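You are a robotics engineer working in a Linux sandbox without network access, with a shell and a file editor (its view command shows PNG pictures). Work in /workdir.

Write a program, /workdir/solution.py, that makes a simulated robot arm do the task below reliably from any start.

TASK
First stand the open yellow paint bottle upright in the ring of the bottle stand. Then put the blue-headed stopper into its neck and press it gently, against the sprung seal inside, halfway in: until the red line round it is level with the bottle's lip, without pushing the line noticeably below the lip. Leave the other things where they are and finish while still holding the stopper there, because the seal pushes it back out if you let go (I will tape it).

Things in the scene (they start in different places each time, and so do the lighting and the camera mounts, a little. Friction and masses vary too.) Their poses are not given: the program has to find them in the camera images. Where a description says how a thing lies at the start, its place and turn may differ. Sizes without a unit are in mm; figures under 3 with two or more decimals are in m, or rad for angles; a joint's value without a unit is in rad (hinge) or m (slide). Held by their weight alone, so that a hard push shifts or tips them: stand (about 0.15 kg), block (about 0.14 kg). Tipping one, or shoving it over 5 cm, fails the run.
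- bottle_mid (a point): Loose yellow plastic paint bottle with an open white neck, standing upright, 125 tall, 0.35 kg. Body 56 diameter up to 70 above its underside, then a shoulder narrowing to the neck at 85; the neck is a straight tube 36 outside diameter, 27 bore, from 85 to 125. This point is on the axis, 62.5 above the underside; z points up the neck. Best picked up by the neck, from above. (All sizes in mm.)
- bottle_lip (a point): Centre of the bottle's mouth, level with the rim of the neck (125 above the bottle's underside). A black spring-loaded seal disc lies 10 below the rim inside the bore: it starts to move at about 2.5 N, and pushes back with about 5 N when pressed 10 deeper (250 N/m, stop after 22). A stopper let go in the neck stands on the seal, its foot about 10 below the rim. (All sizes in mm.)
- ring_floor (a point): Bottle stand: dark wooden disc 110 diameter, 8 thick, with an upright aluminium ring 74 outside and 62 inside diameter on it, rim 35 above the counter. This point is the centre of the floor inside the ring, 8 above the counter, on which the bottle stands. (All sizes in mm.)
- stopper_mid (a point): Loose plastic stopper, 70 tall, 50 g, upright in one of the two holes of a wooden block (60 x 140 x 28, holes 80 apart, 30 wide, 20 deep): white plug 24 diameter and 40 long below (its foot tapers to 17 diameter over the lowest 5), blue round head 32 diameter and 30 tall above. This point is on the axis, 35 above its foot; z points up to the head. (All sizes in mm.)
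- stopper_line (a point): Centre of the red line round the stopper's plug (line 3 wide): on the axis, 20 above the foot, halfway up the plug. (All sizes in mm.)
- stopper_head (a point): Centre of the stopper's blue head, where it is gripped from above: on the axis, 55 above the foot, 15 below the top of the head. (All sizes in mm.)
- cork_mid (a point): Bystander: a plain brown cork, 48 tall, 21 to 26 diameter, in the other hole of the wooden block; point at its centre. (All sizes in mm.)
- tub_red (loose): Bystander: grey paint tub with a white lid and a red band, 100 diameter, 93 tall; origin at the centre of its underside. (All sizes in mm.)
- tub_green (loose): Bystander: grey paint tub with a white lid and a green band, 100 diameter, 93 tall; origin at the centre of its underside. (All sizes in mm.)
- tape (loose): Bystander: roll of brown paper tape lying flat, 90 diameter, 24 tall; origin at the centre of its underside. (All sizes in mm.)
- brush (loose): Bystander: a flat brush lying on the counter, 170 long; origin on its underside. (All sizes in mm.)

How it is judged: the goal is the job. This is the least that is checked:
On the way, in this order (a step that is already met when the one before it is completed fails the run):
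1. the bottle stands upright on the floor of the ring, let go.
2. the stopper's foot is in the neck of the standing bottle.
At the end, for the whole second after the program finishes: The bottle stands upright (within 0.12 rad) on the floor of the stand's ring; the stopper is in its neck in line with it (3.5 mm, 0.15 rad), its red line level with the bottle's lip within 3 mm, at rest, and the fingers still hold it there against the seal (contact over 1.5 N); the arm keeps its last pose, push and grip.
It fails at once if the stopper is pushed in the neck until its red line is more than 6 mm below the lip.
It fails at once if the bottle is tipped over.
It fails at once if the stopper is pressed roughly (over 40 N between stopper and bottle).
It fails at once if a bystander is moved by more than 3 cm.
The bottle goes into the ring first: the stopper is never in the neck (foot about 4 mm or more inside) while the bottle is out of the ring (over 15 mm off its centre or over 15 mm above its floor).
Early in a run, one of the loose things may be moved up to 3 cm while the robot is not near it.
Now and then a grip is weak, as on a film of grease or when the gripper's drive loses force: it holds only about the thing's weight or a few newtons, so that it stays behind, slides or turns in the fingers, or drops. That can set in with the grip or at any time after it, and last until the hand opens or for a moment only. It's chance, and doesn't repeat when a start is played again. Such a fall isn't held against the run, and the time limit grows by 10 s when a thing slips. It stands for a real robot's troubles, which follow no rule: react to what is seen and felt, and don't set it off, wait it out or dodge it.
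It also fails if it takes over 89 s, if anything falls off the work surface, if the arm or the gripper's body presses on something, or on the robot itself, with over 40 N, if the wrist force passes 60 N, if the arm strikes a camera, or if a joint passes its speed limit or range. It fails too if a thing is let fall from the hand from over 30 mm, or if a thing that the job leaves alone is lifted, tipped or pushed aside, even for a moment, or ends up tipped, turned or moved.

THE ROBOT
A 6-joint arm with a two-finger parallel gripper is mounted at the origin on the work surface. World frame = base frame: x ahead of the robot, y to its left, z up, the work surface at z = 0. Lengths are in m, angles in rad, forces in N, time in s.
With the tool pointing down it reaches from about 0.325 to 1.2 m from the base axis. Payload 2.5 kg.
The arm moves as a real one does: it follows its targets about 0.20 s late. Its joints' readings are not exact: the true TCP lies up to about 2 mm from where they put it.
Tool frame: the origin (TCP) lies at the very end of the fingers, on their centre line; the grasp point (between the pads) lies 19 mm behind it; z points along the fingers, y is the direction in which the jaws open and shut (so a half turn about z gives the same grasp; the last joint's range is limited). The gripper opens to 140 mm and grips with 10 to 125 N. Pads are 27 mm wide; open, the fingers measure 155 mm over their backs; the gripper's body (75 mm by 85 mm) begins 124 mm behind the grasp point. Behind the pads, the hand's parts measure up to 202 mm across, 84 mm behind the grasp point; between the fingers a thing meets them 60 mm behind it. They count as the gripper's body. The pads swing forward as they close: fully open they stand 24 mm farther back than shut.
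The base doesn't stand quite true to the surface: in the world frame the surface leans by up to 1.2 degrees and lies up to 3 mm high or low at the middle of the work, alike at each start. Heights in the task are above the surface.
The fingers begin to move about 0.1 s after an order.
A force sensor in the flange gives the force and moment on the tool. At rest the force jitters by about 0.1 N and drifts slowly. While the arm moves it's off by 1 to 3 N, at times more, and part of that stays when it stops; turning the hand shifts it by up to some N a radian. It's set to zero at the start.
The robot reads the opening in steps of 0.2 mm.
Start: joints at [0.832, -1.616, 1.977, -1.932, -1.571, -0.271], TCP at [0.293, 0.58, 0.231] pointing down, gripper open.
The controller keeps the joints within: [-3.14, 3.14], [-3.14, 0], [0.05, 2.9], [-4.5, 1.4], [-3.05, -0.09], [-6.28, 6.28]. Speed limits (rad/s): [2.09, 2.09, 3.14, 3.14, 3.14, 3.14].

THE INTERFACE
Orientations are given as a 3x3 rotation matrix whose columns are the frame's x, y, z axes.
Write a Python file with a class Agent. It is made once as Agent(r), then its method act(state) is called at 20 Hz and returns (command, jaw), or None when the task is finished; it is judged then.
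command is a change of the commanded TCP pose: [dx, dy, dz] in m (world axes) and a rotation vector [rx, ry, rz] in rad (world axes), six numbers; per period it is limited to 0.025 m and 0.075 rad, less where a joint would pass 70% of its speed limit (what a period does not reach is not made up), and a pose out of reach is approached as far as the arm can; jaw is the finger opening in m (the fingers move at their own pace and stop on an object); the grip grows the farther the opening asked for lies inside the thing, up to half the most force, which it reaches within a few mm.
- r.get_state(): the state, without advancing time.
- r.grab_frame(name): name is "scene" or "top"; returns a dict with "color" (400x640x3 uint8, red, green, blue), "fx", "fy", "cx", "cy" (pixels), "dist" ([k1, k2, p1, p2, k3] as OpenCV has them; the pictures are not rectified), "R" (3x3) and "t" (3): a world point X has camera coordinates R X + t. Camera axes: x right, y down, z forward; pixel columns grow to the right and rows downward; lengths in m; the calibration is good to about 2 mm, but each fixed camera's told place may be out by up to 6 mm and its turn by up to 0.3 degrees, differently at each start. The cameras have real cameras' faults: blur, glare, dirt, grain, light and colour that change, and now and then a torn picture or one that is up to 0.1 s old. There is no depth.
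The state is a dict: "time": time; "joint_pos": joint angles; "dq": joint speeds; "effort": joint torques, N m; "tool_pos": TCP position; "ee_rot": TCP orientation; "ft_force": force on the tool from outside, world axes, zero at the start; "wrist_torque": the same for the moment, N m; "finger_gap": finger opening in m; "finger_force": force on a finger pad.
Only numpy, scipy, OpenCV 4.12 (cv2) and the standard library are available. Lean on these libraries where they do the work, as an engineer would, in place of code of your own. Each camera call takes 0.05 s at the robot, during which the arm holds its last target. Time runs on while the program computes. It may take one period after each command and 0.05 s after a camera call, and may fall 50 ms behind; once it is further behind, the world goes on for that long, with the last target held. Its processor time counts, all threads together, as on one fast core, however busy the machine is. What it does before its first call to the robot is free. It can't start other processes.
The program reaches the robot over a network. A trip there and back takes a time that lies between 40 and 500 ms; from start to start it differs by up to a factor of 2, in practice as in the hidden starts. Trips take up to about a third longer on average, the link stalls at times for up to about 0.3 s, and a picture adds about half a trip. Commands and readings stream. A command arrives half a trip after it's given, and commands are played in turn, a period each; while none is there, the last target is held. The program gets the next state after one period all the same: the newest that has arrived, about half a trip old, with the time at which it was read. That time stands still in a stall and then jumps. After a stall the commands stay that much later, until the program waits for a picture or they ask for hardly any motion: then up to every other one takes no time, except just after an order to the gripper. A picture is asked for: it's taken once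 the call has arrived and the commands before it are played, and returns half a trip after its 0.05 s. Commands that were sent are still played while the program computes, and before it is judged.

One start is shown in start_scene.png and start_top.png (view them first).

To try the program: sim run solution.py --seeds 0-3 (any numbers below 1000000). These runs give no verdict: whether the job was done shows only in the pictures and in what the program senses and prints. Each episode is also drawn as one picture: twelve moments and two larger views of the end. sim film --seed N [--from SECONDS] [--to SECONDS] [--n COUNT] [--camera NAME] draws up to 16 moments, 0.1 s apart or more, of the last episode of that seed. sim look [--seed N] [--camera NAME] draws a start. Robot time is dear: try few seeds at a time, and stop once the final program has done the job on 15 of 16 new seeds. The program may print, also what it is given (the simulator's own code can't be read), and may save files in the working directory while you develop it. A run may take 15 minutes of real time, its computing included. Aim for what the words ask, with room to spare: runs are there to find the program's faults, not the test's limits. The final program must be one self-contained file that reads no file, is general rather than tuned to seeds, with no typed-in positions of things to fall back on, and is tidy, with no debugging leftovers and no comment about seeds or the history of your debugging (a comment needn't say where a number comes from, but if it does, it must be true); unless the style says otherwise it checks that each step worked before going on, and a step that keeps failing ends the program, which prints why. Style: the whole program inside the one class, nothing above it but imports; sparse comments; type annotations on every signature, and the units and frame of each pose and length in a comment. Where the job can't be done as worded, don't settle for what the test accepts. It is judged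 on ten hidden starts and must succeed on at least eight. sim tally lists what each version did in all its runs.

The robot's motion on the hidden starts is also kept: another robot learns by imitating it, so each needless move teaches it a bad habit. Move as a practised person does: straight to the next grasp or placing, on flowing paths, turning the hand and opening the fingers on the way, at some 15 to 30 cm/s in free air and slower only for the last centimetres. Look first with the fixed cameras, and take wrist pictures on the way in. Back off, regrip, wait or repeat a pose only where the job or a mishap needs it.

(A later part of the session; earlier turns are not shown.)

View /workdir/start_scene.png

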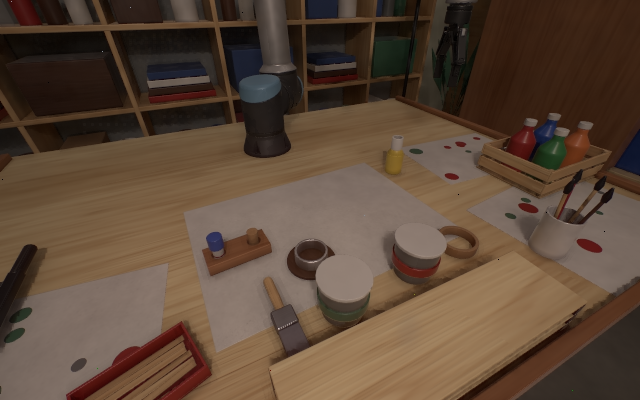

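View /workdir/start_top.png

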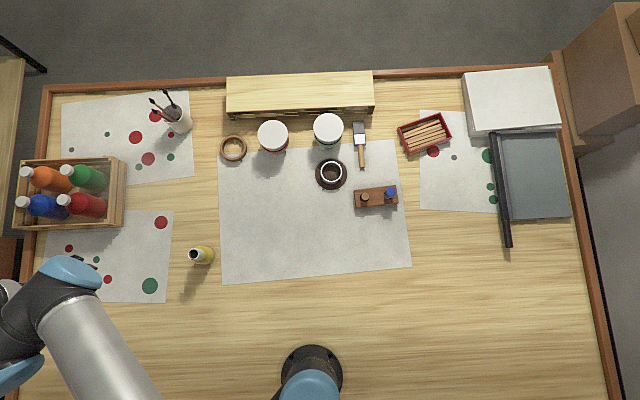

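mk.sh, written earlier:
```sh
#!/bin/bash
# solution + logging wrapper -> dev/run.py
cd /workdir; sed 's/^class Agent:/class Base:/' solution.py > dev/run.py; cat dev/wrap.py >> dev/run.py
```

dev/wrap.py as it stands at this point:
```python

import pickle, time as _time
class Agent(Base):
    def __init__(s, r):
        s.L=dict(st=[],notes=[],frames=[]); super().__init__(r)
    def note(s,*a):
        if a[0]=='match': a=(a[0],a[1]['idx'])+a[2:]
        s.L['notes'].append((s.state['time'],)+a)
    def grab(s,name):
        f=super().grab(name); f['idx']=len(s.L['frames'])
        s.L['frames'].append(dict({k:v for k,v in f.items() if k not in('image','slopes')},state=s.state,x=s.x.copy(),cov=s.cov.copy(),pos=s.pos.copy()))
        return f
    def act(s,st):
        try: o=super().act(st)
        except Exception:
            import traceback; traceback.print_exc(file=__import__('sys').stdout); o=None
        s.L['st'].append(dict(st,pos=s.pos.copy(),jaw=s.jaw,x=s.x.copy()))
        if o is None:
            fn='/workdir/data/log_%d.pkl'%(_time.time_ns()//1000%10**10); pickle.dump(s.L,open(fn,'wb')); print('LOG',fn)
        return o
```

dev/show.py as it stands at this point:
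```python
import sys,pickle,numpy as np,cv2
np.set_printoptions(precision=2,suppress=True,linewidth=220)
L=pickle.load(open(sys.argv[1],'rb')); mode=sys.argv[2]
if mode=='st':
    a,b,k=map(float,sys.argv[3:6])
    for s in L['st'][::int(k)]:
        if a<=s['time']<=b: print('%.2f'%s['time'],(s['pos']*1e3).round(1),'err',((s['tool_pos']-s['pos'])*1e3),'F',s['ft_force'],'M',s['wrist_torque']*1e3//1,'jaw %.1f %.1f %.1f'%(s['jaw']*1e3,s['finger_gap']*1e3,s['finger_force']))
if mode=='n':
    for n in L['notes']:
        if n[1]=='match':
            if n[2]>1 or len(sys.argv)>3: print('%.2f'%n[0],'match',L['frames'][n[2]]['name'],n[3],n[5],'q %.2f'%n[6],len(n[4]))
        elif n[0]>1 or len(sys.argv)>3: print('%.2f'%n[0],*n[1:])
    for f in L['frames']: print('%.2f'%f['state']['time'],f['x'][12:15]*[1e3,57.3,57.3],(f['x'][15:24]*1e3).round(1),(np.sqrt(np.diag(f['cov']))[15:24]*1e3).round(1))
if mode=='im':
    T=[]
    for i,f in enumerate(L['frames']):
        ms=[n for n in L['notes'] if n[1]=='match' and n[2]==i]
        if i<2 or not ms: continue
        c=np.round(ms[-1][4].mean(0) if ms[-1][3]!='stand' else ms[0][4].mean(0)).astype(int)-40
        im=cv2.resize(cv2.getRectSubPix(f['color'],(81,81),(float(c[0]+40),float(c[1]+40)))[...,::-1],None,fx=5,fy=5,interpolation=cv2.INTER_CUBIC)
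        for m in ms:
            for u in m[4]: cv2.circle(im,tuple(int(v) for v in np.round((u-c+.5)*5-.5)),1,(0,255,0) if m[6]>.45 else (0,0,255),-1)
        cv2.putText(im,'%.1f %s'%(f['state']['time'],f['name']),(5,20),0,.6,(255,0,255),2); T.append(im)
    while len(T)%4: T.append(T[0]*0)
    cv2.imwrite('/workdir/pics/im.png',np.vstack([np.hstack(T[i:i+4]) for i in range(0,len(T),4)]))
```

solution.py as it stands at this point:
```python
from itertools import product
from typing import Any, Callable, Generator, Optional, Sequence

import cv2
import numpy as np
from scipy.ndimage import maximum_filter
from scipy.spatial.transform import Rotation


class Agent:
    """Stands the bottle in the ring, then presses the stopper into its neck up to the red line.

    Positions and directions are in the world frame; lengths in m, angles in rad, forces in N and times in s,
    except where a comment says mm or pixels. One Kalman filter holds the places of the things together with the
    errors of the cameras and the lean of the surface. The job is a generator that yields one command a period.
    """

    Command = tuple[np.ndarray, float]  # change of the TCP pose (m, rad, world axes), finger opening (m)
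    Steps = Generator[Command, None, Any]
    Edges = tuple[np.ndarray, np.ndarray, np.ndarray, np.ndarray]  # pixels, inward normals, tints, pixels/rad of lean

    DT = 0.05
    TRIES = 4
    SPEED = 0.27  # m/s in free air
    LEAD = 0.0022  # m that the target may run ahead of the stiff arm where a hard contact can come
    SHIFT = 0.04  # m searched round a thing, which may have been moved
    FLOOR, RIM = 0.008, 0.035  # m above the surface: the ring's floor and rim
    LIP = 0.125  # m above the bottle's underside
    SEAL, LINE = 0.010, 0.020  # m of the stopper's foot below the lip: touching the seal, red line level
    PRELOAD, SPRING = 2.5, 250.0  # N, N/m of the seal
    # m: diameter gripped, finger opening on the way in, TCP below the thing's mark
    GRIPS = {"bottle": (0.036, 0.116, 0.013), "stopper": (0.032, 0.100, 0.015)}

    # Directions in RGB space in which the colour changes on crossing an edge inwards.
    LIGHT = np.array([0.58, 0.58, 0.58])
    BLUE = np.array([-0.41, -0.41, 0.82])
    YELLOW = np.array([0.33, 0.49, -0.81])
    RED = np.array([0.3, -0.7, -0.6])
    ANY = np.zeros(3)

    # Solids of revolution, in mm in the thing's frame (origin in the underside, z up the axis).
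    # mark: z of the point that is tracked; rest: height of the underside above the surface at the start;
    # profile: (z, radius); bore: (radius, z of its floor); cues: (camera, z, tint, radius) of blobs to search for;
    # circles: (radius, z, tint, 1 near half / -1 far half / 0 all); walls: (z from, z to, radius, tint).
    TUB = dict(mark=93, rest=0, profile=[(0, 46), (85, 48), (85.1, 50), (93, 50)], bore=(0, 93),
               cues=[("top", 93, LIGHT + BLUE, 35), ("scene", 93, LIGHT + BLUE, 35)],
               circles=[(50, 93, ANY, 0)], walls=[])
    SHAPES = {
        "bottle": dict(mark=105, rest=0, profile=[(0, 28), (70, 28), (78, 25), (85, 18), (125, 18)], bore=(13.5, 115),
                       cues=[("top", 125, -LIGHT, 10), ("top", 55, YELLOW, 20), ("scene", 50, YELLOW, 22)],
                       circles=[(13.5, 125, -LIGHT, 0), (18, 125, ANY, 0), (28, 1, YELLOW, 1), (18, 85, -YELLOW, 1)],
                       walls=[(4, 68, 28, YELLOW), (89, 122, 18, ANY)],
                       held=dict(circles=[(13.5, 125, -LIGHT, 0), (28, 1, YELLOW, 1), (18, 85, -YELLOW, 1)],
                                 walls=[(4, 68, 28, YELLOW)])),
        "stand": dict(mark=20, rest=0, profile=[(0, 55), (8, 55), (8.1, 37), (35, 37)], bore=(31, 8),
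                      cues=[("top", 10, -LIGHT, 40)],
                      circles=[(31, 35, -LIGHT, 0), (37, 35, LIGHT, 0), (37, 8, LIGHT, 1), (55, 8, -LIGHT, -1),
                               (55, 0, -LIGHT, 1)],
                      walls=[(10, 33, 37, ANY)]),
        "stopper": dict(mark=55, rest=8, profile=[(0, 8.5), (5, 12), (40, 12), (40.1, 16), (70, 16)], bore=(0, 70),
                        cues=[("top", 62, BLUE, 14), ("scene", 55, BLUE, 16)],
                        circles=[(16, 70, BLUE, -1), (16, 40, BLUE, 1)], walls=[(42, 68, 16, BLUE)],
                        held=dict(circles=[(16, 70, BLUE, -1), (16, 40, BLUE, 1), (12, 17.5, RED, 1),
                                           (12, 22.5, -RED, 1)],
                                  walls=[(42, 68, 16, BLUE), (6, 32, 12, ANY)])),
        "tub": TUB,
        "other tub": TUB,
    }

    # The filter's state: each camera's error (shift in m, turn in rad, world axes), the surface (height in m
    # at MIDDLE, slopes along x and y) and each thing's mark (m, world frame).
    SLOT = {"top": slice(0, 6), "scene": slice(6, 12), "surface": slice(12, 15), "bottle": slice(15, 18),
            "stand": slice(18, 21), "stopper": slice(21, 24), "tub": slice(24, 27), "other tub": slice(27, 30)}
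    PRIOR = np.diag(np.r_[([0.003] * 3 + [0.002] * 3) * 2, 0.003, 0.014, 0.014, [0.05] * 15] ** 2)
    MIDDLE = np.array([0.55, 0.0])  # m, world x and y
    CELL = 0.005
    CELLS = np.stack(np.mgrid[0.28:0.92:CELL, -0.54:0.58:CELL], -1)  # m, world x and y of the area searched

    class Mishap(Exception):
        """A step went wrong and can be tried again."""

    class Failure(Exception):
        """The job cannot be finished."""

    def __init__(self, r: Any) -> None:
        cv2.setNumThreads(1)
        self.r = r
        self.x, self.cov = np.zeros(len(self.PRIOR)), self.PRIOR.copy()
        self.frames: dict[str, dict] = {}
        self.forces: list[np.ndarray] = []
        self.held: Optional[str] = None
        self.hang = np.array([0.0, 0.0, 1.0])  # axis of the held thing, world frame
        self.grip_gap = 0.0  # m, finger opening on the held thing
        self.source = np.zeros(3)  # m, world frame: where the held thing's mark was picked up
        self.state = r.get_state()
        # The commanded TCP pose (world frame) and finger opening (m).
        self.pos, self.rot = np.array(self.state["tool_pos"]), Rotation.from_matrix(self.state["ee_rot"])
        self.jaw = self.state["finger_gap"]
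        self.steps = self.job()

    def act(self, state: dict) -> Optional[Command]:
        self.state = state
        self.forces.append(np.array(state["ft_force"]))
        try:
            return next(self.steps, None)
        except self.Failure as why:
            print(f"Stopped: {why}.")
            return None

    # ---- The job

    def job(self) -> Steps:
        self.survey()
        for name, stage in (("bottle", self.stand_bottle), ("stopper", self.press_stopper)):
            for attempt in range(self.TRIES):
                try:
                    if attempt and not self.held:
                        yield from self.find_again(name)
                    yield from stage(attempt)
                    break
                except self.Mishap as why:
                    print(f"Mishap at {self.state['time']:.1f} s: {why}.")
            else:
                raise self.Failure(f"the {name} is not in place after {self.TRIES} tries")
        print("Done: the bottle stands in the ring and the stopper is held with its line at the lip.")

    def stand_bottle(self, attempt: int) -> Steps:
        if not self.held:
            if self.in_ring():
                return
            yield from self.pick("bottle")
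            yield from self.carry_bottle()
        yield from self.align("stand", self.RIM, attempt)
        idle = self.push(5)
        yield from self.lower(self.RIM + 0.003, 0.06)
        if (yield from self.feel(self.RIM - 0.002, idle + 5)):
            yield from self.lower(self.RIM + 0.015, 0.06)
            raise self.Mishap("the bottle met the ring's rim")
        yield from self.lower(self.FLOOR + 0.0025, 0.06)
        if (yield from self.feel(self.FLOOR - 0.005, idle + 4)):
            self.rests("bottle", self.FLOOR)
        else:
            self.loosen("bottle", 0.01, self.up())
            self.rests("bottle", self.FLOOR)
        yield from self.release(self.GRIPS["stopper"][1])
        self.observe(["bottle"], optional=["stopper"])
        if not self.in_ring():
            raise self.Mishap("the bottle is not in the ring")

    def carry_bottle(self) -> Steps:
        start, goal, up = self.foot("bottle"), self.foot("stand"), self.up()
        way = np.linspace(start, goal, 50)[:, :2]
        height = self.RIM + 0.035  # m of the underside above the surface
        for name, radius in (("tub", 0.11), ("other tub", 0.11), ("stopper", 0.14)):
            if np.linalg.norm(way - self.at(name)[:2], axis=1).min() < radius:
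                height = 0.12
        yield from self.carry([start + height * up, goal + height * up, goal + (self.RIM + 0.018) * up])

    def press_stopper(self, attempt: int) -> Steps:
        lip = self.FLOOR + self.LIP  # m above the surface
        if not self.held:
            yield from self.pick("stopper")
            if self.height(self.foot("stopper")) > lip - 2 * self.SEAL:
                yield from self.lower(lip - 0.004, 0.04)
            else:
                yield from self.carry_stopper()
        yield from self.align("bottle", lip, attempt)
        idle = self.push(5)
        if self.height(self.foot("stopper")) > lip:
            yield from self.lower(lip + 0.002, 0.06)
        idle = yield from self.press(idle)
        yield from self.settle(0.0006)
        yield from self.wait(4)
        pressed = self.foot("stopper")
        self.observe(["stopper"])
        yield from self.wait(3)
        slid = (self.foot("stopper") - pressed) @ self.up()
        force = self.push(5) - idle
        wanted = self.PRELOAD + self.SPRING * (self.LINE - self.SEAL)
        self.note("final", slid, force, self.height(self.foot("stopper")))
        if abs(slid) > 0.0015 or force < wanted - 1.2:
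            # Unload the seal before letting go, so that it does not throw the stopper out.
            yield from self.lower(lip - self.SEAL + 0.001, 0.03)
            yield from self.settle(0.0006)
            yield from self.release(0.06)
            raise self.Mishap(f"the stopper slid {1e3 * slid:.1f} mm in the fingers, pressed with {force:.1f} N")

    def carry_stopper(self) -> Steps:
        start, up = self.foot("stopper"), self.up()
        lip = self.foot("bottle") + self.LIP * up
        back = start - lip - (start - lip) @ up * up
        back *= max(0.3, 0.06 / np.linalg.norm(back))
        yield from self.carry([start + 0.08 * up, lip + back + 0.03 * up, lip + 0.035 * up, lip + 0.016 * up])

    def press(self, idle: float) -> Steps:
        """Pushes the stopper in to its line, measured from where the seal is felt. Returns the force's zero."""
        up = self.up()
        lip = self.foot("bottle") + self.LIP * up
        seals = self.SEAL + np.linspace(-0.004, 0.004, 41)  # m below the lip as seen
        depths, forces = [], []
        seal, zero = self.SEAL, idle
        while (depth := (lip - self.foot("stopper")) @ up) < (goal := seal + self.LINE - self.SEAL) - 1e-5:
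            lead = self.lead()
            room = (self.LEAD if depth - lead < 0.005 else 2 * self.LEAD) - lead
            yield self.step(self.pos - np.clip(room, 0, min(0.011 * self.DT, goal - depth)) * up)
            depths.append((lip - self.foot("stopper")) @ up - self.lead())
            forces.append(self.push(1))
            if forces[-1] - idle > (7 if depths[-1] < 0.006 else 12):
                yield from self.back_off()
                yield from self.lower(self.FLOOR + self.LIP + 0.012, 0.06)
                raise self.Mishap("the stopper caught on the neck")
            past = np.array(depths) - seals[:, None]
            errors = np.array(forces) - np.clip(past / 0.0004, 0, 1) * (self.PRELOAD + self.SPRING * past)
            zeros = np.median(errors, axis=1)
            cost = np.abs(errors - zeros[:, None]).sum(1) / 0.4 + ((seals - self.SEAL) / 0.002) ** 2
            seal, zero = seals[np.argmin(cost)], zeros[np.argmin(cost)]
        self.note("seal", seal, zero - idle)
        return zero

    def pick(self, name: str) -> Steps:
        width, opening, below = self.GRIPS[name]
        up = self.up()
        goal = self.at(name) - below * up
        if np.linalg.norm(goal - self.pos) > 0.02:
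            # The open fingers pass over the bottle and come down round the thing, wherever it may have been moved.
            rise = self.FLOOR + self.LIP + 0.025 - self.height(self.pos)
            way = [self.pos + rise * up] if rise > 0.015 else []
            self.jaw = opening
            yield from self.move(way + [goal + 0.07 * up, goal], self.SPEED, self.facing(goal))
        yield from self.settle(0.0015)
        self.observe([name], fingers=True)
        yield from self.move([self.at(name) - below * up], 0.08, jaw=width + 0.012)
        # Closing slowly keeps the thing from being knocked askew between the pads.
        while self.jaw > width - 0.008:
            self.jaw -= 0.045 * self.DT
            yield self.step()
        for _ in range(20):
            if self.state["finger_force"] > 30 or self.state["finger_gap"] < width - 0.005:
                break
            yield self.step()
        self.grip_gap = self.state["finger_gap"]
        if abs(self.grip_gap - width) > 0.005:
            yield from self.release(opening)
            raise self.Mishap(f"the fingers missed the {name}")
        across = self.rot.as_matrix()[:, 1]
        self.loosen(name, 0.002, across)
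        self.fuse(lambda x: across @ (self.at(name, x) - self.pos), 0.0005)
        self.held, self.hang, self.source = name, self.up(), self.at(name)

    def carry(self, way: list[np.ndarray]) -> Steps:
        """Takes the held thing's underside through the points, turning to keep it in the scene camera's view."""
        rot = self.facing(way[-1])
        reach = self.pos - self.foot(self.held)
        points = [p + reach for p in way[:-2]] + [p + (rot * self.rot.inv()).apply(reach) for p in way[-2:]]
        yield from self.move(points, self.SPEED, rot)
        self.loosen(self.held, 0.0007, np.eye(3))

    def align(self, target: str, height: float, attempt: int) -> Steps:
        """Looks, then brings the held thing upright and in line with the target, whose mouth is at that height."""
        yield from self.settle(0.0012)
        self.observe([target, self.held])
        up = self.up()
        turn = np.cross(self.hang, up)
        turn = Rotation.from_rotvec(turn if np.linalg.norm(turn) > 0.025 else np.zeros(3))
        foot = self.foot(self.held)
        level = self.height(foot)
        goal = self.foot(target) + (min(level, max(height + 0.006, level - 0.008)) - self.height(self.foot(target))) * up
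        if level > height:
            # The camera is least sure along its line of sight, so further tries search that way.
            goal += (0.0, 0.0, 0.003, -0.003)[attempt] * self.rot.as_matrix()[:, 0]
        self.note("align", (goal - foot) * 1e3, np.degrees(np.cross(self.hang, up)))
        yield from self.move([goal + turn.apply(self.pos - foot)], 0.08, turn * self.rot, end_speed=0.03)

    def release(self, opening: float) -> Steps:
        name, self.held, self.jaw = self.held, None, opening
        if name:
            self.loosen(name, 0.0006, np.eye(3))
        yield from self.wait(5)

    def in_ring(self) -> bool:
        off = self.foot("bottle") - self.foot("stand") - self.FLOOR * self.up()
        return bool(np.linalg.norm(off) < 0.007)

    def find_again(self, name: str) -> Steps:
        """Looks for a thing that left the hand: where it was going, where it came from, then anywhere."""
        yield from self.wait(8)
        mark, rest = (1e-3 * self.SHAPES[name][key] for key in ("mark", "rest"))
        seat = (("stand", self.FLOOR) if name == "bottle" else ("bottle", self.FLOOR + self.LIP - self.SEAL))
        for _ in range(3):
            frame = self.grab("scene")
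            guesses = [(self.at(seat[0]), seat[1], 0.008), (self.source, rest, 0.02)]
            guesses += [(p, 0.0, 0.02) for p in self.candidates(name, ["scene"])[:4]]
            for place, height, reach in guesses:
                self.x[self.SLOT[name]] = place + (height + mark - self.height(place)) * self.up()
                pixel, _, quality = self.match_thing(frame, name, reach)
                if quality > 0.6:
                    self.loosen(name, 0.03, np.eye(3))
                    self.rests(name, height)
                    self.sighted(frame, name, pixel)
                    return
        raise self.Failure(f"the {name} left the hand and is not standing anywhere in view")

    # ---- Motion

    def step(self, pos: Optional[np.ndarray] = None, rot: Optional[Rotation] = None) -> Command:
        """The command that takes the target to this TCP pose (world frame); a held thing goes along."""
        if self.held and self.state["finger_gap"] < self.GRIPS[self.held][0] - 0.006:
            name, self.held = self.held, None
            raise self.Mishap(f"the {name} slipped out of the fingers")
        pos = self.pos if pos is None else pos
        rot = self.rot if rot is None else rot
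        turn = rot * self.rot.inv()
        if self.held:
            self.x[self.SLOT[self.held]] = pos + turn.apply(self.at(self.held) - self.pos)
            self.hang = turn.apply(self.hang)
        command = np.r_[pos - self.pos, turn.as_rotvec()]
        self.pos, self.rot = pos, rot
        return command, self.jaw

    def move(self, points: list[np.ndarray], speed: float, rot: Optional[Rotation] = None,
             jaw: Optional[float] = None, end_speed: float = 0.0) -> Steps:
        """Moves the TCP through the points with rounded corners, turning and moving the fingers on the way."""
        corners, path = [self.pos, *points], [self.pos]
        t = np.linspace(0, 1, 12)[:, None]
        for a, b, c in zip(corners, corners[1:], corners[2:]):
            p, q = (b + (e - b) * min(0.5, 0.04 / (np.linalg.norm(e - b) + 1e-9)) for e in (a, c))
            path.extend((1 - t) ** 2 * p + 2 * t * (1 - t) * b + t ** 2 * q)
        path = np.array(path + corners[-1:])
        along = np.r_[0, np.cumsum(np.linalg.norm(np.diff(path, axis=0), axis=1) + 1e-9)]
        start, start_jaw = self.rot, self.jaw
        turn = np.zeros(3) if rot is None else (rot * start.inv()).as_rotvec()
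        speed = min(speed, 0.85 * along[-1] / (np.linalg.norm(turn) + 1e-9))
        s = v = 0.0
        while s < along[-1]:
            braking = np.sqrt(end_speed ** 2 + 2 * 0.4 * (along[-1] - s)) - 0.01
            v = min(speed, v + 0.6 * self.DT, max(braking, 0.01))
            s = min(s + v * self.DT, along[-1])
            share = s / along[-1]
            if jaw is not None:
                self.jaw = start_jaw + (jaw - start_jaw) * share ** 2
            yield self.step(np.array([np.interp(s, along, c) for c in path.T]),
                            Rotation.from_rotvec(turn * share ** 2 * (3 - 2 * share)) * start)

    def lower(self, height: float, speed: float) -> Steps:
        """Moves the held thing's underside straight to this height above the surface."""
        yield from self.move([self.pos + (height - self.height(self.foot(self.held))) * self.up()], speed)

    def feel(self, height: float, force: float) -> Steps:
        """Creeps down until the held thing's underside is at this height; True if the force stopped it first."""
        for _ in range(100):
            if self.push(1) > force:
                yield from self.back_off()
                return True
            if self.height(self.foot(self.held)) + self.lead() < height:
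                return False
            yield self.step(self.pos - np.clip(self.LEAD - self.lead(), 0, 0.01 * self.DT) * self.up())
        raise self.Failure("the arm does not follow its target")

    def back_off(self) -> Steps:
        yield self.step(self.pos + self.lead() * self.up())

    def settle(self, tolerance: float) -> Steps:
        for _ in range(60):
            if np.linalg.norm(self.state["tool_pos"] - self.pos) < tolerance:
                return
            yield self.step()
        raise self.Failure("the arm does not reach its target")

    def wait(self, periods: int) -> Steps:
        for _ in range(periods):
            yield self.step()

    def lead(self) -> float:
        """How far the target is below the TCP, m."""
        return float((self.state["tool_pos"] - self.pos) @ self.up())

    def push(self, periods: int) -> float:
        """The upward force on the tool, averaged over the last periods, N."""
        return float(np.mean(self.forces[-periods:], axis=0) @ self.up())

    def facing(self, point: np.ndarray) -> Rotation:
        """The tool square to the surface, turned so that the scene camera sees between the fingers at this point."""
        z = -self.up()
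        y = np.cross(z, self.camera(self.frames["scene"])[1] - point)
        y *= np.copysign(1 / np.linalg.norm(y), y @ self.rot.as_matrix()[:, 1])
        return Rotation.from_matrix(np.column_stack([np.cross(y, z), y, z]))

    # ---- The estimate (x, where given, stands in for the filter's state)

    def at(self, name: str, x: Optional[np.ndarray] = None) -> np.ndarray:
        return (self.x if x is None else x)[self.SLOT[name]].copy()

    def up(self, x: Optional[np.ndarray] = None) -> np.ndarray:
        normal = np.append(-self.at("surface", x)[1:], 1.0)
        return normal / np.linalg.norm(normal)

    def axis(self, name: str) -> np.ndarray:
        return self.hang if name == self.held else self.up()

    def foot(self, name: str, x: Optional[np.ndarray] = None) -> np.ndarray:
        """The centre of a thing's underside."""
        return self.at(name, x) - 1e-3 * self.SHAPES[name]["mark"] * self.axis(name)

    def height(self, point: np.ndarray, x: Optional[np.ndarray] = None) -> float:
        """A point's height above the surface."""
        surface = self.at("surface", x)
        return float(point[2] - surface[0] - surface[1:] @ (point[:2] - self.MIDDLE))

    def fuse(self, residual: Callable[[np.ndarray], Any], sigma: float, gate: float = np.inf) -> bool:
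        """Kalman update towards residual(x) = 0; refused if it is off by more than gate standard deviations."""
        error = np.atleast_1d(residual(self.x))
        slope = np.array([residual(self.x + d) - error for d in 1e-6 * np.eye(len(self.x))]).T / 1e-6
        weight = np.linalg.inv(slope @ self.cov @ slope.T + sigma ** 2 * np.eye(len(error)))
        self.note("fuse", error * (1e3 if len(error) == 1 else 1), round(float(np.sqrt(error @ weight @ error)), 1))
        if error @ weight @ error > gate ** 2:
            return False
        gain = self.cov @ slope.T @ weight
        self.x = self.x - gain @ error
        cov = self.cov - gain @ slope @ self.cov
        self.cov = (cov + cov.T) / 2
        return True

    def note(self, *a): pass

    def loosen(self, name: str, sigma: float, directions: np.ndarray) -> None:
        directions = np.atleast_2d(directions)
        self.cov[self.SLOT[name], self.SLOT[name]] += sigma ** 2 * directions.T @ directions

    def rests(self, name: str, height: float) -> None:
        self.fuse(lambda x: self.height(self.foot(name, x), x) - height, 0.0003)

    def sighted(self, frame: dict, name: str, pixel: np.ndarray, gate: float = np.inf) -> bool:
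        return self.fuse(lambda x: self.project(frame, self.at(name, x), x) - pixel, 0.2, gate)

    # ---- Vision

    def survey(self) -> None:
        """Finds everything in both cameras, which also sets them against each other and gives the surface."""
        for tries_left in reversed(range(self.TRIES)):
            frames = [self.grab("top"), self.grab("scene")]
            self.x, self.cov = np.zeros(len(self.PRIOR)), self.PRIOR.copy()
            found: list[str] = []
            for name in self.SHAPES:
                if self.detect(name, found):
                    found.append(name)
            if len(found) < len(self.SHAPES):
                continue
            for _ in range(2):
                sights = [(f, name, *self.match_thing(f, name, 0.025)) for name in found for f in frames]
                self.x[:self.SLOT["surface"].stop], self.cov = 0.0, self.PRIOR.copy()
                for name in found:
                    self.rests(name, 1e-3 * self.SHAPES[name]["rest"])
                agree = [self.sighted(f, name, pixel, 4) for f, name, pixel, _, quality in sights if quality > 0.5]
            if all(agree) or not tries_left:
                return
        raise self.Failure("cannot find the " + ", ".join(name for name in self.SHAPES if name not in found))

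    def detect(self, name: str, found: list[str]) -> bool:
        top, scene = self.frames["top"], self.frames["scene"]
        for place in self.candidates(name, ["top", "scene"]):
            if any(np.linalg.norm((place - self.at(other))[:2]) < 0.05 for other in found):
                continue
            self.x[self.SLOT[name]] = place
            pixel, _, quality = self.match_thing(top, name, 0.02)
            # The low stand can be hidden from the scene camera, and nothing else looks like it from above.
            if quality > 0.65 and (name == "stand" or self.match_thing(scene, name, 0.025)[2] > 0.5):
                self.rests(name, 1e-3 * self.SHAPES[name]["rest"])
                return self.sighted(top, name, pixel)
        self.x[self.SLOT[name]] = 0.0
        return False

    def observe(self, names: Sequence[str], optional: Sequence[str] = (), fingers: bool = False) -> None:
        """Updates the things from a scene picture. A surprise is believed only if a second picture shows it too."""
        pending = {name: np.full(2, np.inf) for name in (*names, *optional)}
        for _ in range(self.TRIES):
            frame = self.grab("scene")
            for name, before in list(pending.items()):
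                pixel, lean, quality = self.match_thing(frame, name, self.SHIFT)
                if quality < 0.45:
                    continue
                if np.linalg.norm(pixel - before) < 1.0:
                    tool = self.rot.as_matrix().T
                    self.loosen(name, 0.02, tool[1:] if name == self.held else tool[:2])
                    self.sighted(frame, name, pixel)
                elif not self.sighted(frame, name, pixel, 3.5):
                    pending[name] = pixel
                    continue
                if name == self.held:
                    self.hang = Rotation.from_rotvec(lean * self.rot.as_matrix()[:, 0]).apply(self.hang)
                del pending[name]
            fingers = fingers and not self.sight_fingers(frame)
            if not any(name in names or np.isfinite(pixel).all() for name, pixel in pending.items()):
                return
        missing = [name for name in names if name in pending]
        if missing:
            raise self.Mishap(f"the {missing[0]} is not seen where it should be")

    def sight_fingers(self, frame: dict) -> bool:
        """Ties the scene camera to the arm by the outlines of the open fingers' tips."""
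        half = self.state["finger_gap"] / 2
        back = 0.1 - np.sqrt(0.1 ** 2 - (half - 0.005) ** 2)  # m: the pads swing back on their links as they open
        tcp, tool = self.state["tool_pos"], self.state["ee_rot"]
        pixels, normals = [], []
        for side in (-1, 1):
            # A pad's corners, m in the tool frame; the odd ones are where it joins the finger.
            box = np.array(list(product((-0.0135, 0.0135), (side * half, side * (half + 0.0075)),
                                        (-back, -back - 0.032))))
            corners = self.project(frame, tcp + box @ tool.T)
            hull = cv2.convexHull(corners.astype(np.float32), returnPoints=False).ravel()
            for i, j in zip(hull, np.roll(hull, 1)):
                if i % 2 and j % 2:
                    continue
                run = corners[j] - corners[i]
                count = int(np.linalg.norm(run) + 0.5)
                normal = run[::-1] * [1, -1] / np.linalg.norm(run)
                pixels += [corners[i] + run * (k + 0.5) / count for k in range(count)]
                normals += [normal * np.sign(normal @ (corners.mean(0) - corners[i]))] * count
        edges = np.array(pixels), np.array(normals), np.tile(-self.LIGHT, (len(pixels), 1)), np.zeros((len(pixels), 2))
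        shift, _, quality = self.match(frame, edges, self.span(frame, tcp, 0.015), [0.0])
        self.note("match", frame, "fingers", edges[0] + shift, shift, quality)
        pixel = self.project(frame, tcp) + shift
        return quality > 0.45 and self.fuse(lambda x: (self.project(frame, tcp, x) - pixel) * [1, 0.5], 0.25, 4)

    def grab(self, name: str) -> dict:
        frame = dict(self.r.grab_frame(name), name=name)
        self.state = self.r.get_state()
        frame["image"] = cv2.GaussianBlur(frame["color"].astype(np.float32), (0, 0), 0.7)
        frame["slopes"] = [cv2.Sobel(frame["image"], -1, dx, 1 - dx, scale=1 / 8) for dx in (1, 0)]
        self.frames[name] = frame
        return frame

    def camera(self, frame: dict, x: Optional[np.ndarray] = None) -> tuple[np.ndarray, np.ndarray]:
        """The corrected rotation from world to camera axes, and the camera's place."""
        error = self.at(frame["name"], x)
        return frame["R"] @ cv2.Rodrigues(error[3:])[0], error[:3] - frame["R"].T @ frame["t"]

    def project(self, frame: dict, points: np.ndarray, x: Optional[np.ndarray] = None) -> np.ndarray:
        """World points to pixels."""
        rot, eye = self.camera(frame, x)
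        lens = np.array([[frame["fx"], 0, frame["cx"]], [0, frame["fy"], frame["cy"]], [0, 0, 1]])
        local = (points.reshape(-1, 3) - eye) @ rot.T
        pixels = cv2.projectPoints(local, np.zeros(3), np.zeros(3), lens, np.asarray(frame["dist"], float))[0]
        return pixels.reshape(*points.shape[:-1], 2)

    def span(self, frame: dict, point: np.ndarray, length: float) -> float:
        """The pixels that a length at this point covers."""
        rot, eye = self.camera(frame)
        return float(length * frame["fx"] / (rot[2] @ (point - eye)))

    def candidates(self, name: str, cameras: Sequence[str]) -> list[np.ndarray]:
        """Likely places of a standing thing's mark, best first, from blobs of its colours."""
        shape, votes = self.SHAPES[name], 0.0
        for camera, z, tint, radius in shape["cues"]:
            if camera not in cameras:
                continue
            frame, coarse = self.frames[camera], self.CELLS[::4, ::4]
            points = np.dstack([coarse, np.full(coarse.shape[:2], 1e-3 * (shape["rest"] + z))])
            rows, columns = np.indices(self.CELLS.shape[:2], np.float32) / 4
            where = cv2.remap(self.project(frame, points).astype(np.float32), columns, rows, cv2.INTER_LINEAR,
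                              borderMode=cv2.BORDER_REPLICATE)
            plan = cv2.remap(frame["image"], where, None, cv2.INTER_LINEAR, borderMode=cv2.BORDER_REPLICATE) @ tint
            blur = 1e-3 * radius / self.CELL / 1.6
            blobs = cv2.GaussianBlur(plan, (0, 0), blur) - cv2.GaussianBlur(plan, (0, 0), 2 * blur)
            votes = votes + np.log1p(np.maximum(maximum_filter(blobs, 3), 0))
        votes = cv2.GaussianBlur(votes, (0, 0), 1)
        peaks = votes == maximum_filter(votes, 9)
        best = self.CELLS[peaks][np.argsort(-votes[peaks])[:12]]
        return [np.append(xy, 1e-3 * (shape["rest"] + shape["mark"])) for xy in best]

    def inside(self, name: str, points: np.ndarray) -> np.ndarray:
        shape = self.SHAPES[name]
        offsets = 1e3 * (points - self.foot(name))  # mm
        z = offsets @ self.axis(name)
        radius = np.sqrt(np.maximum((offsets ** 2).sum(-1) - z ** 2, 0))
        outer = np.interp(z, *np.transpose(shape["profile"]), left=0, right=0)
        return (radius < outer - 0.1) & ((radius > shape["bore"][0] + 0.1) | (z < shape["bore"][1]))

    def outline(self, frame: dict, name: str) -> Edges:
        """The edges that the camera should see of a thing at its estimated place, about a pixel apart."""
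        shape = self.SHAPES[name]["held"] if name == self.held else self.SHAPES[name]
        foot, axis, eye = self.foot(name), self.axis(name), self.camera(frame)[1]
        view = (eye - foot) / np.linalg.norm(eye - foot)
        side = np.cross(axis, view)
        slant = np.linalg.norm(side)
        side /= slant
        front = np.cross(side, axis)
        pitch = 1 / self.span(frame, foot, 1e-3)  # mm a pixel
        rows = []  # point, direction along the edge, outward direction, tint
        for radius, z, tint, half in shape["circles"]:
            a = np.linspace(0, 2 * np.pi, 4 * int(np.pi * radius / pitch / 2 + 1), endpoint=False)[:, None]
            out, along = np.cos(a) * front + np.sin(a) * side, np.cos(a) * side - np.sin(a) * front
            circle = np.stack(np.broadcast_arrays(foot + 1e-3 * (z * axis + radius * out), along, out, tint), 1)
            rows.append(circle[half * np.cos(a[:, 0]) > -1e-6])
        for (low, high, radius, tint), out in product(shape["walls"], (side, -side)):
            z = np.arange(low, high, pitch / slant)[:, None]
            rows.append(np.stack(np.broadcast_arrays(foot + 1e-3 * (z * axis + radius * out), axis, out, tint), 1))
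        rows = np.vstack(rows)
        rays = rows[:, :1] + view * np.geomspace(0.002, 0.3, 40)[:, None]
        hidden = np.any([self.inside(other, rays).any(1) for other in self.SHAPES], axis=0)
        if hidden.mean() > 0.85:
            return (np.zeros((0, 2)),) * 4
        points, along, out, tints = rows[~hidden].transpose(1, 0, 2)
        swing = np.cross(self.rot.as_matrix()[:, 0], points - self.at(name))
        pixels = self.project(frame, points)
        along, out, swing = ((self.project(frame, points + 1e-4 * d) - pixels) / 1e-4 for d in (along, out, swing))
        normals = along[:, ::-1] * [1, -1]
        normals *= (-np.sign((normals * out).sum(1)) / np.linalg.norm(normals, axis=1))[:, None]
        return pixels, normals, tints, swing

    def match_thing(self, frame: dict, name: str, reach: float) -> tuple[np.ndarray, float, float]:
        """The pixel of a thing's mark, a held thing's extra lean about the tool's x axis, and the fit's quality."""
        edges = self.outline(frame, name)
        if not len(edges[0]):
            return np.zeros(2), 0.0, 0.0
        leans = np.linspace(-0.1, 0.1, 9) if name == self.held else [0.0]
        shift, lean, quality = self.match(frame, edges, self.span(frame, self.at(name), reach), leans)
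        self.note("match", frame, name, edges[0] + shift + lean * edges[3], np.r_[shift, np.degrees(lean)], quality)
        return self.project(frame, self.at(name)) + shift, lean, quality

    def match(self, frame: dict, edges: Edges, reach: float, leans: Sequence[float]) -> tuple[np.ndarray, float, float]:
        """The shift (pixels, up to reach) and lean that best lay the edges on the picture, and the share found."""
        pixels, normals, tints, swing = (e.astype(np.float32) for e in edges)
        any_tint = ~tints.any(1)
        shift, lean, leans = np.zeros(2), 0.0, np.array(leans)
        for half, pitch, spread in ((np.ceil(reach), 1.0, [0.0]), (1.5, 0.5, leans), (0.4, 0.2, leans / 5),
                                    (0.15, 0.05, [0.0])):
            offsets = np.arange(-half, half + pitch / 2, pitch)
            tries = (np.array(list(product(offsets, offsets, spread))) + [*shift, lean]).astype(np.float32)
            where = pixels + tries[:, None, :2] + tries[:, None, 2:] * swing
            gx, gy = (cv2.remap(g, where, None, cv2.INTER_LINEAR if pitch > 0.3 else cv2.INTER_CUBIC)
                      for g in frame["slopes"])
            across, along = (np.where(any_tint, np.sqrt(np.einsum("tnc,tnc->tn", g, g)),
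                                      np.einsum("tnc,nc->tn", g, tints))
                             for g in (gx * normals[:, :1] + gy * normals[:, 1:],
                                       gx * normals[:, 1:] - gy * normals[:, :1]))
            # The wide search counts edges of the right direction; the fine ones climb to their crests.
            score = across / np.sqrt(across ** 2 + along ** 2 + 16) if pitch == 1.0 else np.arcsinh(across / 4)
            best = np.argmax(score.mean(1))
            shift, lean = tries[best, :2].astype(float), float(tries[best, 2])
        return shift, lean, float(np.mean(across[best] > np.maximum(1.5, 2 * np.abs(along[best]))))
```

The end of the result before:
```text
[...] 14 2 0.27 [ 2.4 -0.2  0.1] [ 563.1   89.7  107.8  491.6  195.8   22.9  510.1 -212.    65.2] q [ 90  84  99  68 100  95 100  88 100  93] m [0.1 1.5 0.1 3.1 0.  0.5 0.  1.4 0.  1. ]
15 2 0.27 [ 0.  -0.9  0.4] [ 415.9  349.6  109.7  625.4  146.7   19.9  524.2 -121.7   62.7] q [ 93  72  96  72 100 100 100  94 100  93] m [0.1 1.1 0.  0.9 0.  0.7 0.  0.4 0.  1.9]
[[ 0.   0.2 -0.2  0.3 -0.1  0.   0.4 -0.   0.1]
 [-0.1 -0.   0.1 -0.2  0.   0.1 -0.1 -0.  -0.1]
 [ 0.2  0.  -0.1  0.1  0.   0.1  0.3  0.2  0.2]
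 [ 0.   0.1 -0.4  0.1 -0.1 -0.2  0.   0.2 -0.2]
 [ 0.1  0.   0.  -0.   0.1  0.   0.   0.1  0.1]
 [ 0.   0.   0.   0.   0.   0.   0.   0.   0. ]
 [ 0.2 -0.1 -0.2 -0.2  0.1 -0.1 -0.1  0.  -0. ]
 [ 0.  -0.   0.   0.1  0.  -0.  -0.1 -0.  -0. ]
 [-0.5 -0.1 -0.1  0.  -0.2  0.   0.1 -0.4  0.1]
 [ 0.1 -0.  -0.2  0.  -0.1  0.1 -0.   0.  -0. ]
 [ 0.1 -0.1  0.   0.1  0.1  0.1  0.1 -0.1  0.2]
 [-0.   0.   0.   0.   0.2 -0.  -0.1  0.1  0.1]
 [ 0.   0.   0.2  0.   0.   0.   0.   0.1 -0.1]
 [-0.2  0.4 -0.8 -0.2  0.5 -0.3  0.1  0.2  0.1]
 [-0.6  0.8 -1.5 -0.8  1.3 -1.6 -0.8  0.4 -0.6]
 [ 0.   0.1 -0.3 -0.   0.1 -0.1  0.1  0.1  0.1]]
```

```bash
cd /workdir; sed -i 's/\[0.003\] \* 3 + \[0.002\] \* 3/[0.003] * 3 + [0.0025] * 3/' solution.py
cat > dev/wrap.py <<'E'

import pickle, time as _time
class Agent(Base):
    def __init__(s, r):
        fn='/workdir/data/log_%d.pkl'%(_time.time_ns()//1000%10**10); s.f=open(fn,'wb'); print('LOG',fn); s.nf=0
        super().__init__(r)
    def put(s,k,v): pickle.dump((k,v),s.f); s.f.flush()
    def note(s,*a):
        if a[0]=='match': a=(a[0],a[1]['idx'])+a[2:]
        if a[0] in('final','seal','align'): print('%.1f'%s.state['time'],a[0],*[np.round(v*(1e3 if abs(np.max(np.abs(v)))<.2 and a[0]!='align' else 1),1) for v in a[1:]])
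        s.put('notes',(s.state['time'],)+a)
    def grab(s,name):
        f=super().grab(name); f['idx']=s.nf; s.nf+=1
        s.put('frames',dict({k:v for k,v in f.items() if k not in('image','slopes')},state=s.state,x=s.x.copy(),cov=s.cov.copy(),pos=s.pos.copy(),held=s.held,hang=s.hang,rot=s.rot))
        return f
    def act(s,st):
        try: o=super().act(st)
        except Exception:
            import traceback; traceback.print_exc(file=__import__('sys').stdout); o=None
        s.put('st',dict(st,pos=s.pos.copy(),jaw=s.jaw,x=s.x.copy(),held=s.held))
        return o
E
cat > dev/ld.py <<'E'
import pickle
def load(fn):
    L=dict(st=[],notes=[],frames=[]); f=open(fn,'rb')
    try:
        while 1:
            k,v=pickle.load(f); L[k].append(v)
    except EOFError: return L
E
sed -i "s/L=pickle.load(open(sys.argv\[1\],'rb'))/from ld import load; L=load(sys.argv[1])/; s/c=np.round(ms\[-1\]\[4\].mean(0) if ms\[-1\]\[3\]!='stand' else ms\[0\]\[4\].mean(0))/c=np.round(np.vstack([m[4] for m in ms if np.linalg.norm(m[4].mean(0)-ms[0][4].mean(0))<45]).mean(0))/" dev/show.py
rm data/log_*; dev/mk.sh; sim run dev/run.py --seeds 0-3
```

```text
seed 0: ran (21.04 s, 0.27 s of it while the program computed)
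  peaks (forces smoothed over 0.04 s; joint_speed as a share of its limit): {'wrist_N': 24.57, 'joint_speed': 0.56}
  printed:
    LOG /workdir/data/log_5056774306.pkl
    6.7 align [-0.8  0.6 -8. ] [-0.1  0.   0. ]
    15.3 align [-0.6 -0.6 -8. ] [-0.5  0.2  0. ]
    18.6 seal 9.6 -0.3
    19.6 final 0.1 4.7 113.4
    Done: the bottle stands in the ring and the stopper is held with its line at the lip.
seed 1: ran (24.4 s, 0.32 s of it while the program computed)
  peaks (forces smoothed over 0.04 s; joint_speed as a share of its limit): {'wrist_N': 21.0, 'joint_speed': 0.52}
  printed:
    LOG /workdir/data/log_5056277555.pkl
    6.8 align [ 1.1  1.  -8. ] [-0.1 -0.   0. ]
    18.7 align [-0.5 -0.7 -8. ] [-2.7  2.7  0. ]
    21.9 seal 9.2 -0.5
    23.0 final 0.2 5.2 114.7
    Done: the bottle stands in the ring and the stopper is held with its line at the lip.
seed 2: ran (21.17 s, 0.44 s of it while the program computed)
  peaks (forces smoothed over 0.04 s; joint_speed as a share of its limit): {'wrist_N': 18.7, 'joint_speed': 0.47}
  printed:
    LOG /workdir/data/log_5056229977.pkl
    6.8 align [10.9 25.4 -7.8] [ 1.  -0.5 -0. ]
    15.5 align [-0.3 -0.1 -8. ] [-0.3  0.2  0. ]
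    18.8 seal 9.2 -0.5
    19.8 final -0.0 4.6 113.4
    Done: the bottle stands in the ring and the stopper is held with its line at the lip.
seed 3: ran (22.77 s, 0.31 s of it while the program computed)
  peaks (forces smoothed over 0.04 s; joint_speed as a share of its limit): {'wrist_N': 26.76, 'joint_speed': 0.55}
  printed:
    LOG /workdir/data/log_5056392226.pkl
    6.3 align [-0.2 -1.4 -8. ] [-0.3  0.   0. ]
    15.3 align [-0.8 -1.5 -8. ] [-0.8  0.3  0. ]
    18.4 seal 8.4 74.2
    Stopped: the arm does not reach its target.
seed 0 drawn, picture: /workdir/pics/film_22_0.png
seed 1 drawn, picture: /workdir/pics/film_22_1.png
seed 2 drawn, picture: /workdir/pics/film_22_2.png
seed 3 drawn, picture: /workdir/pics/film_22_3.png
4 run
```

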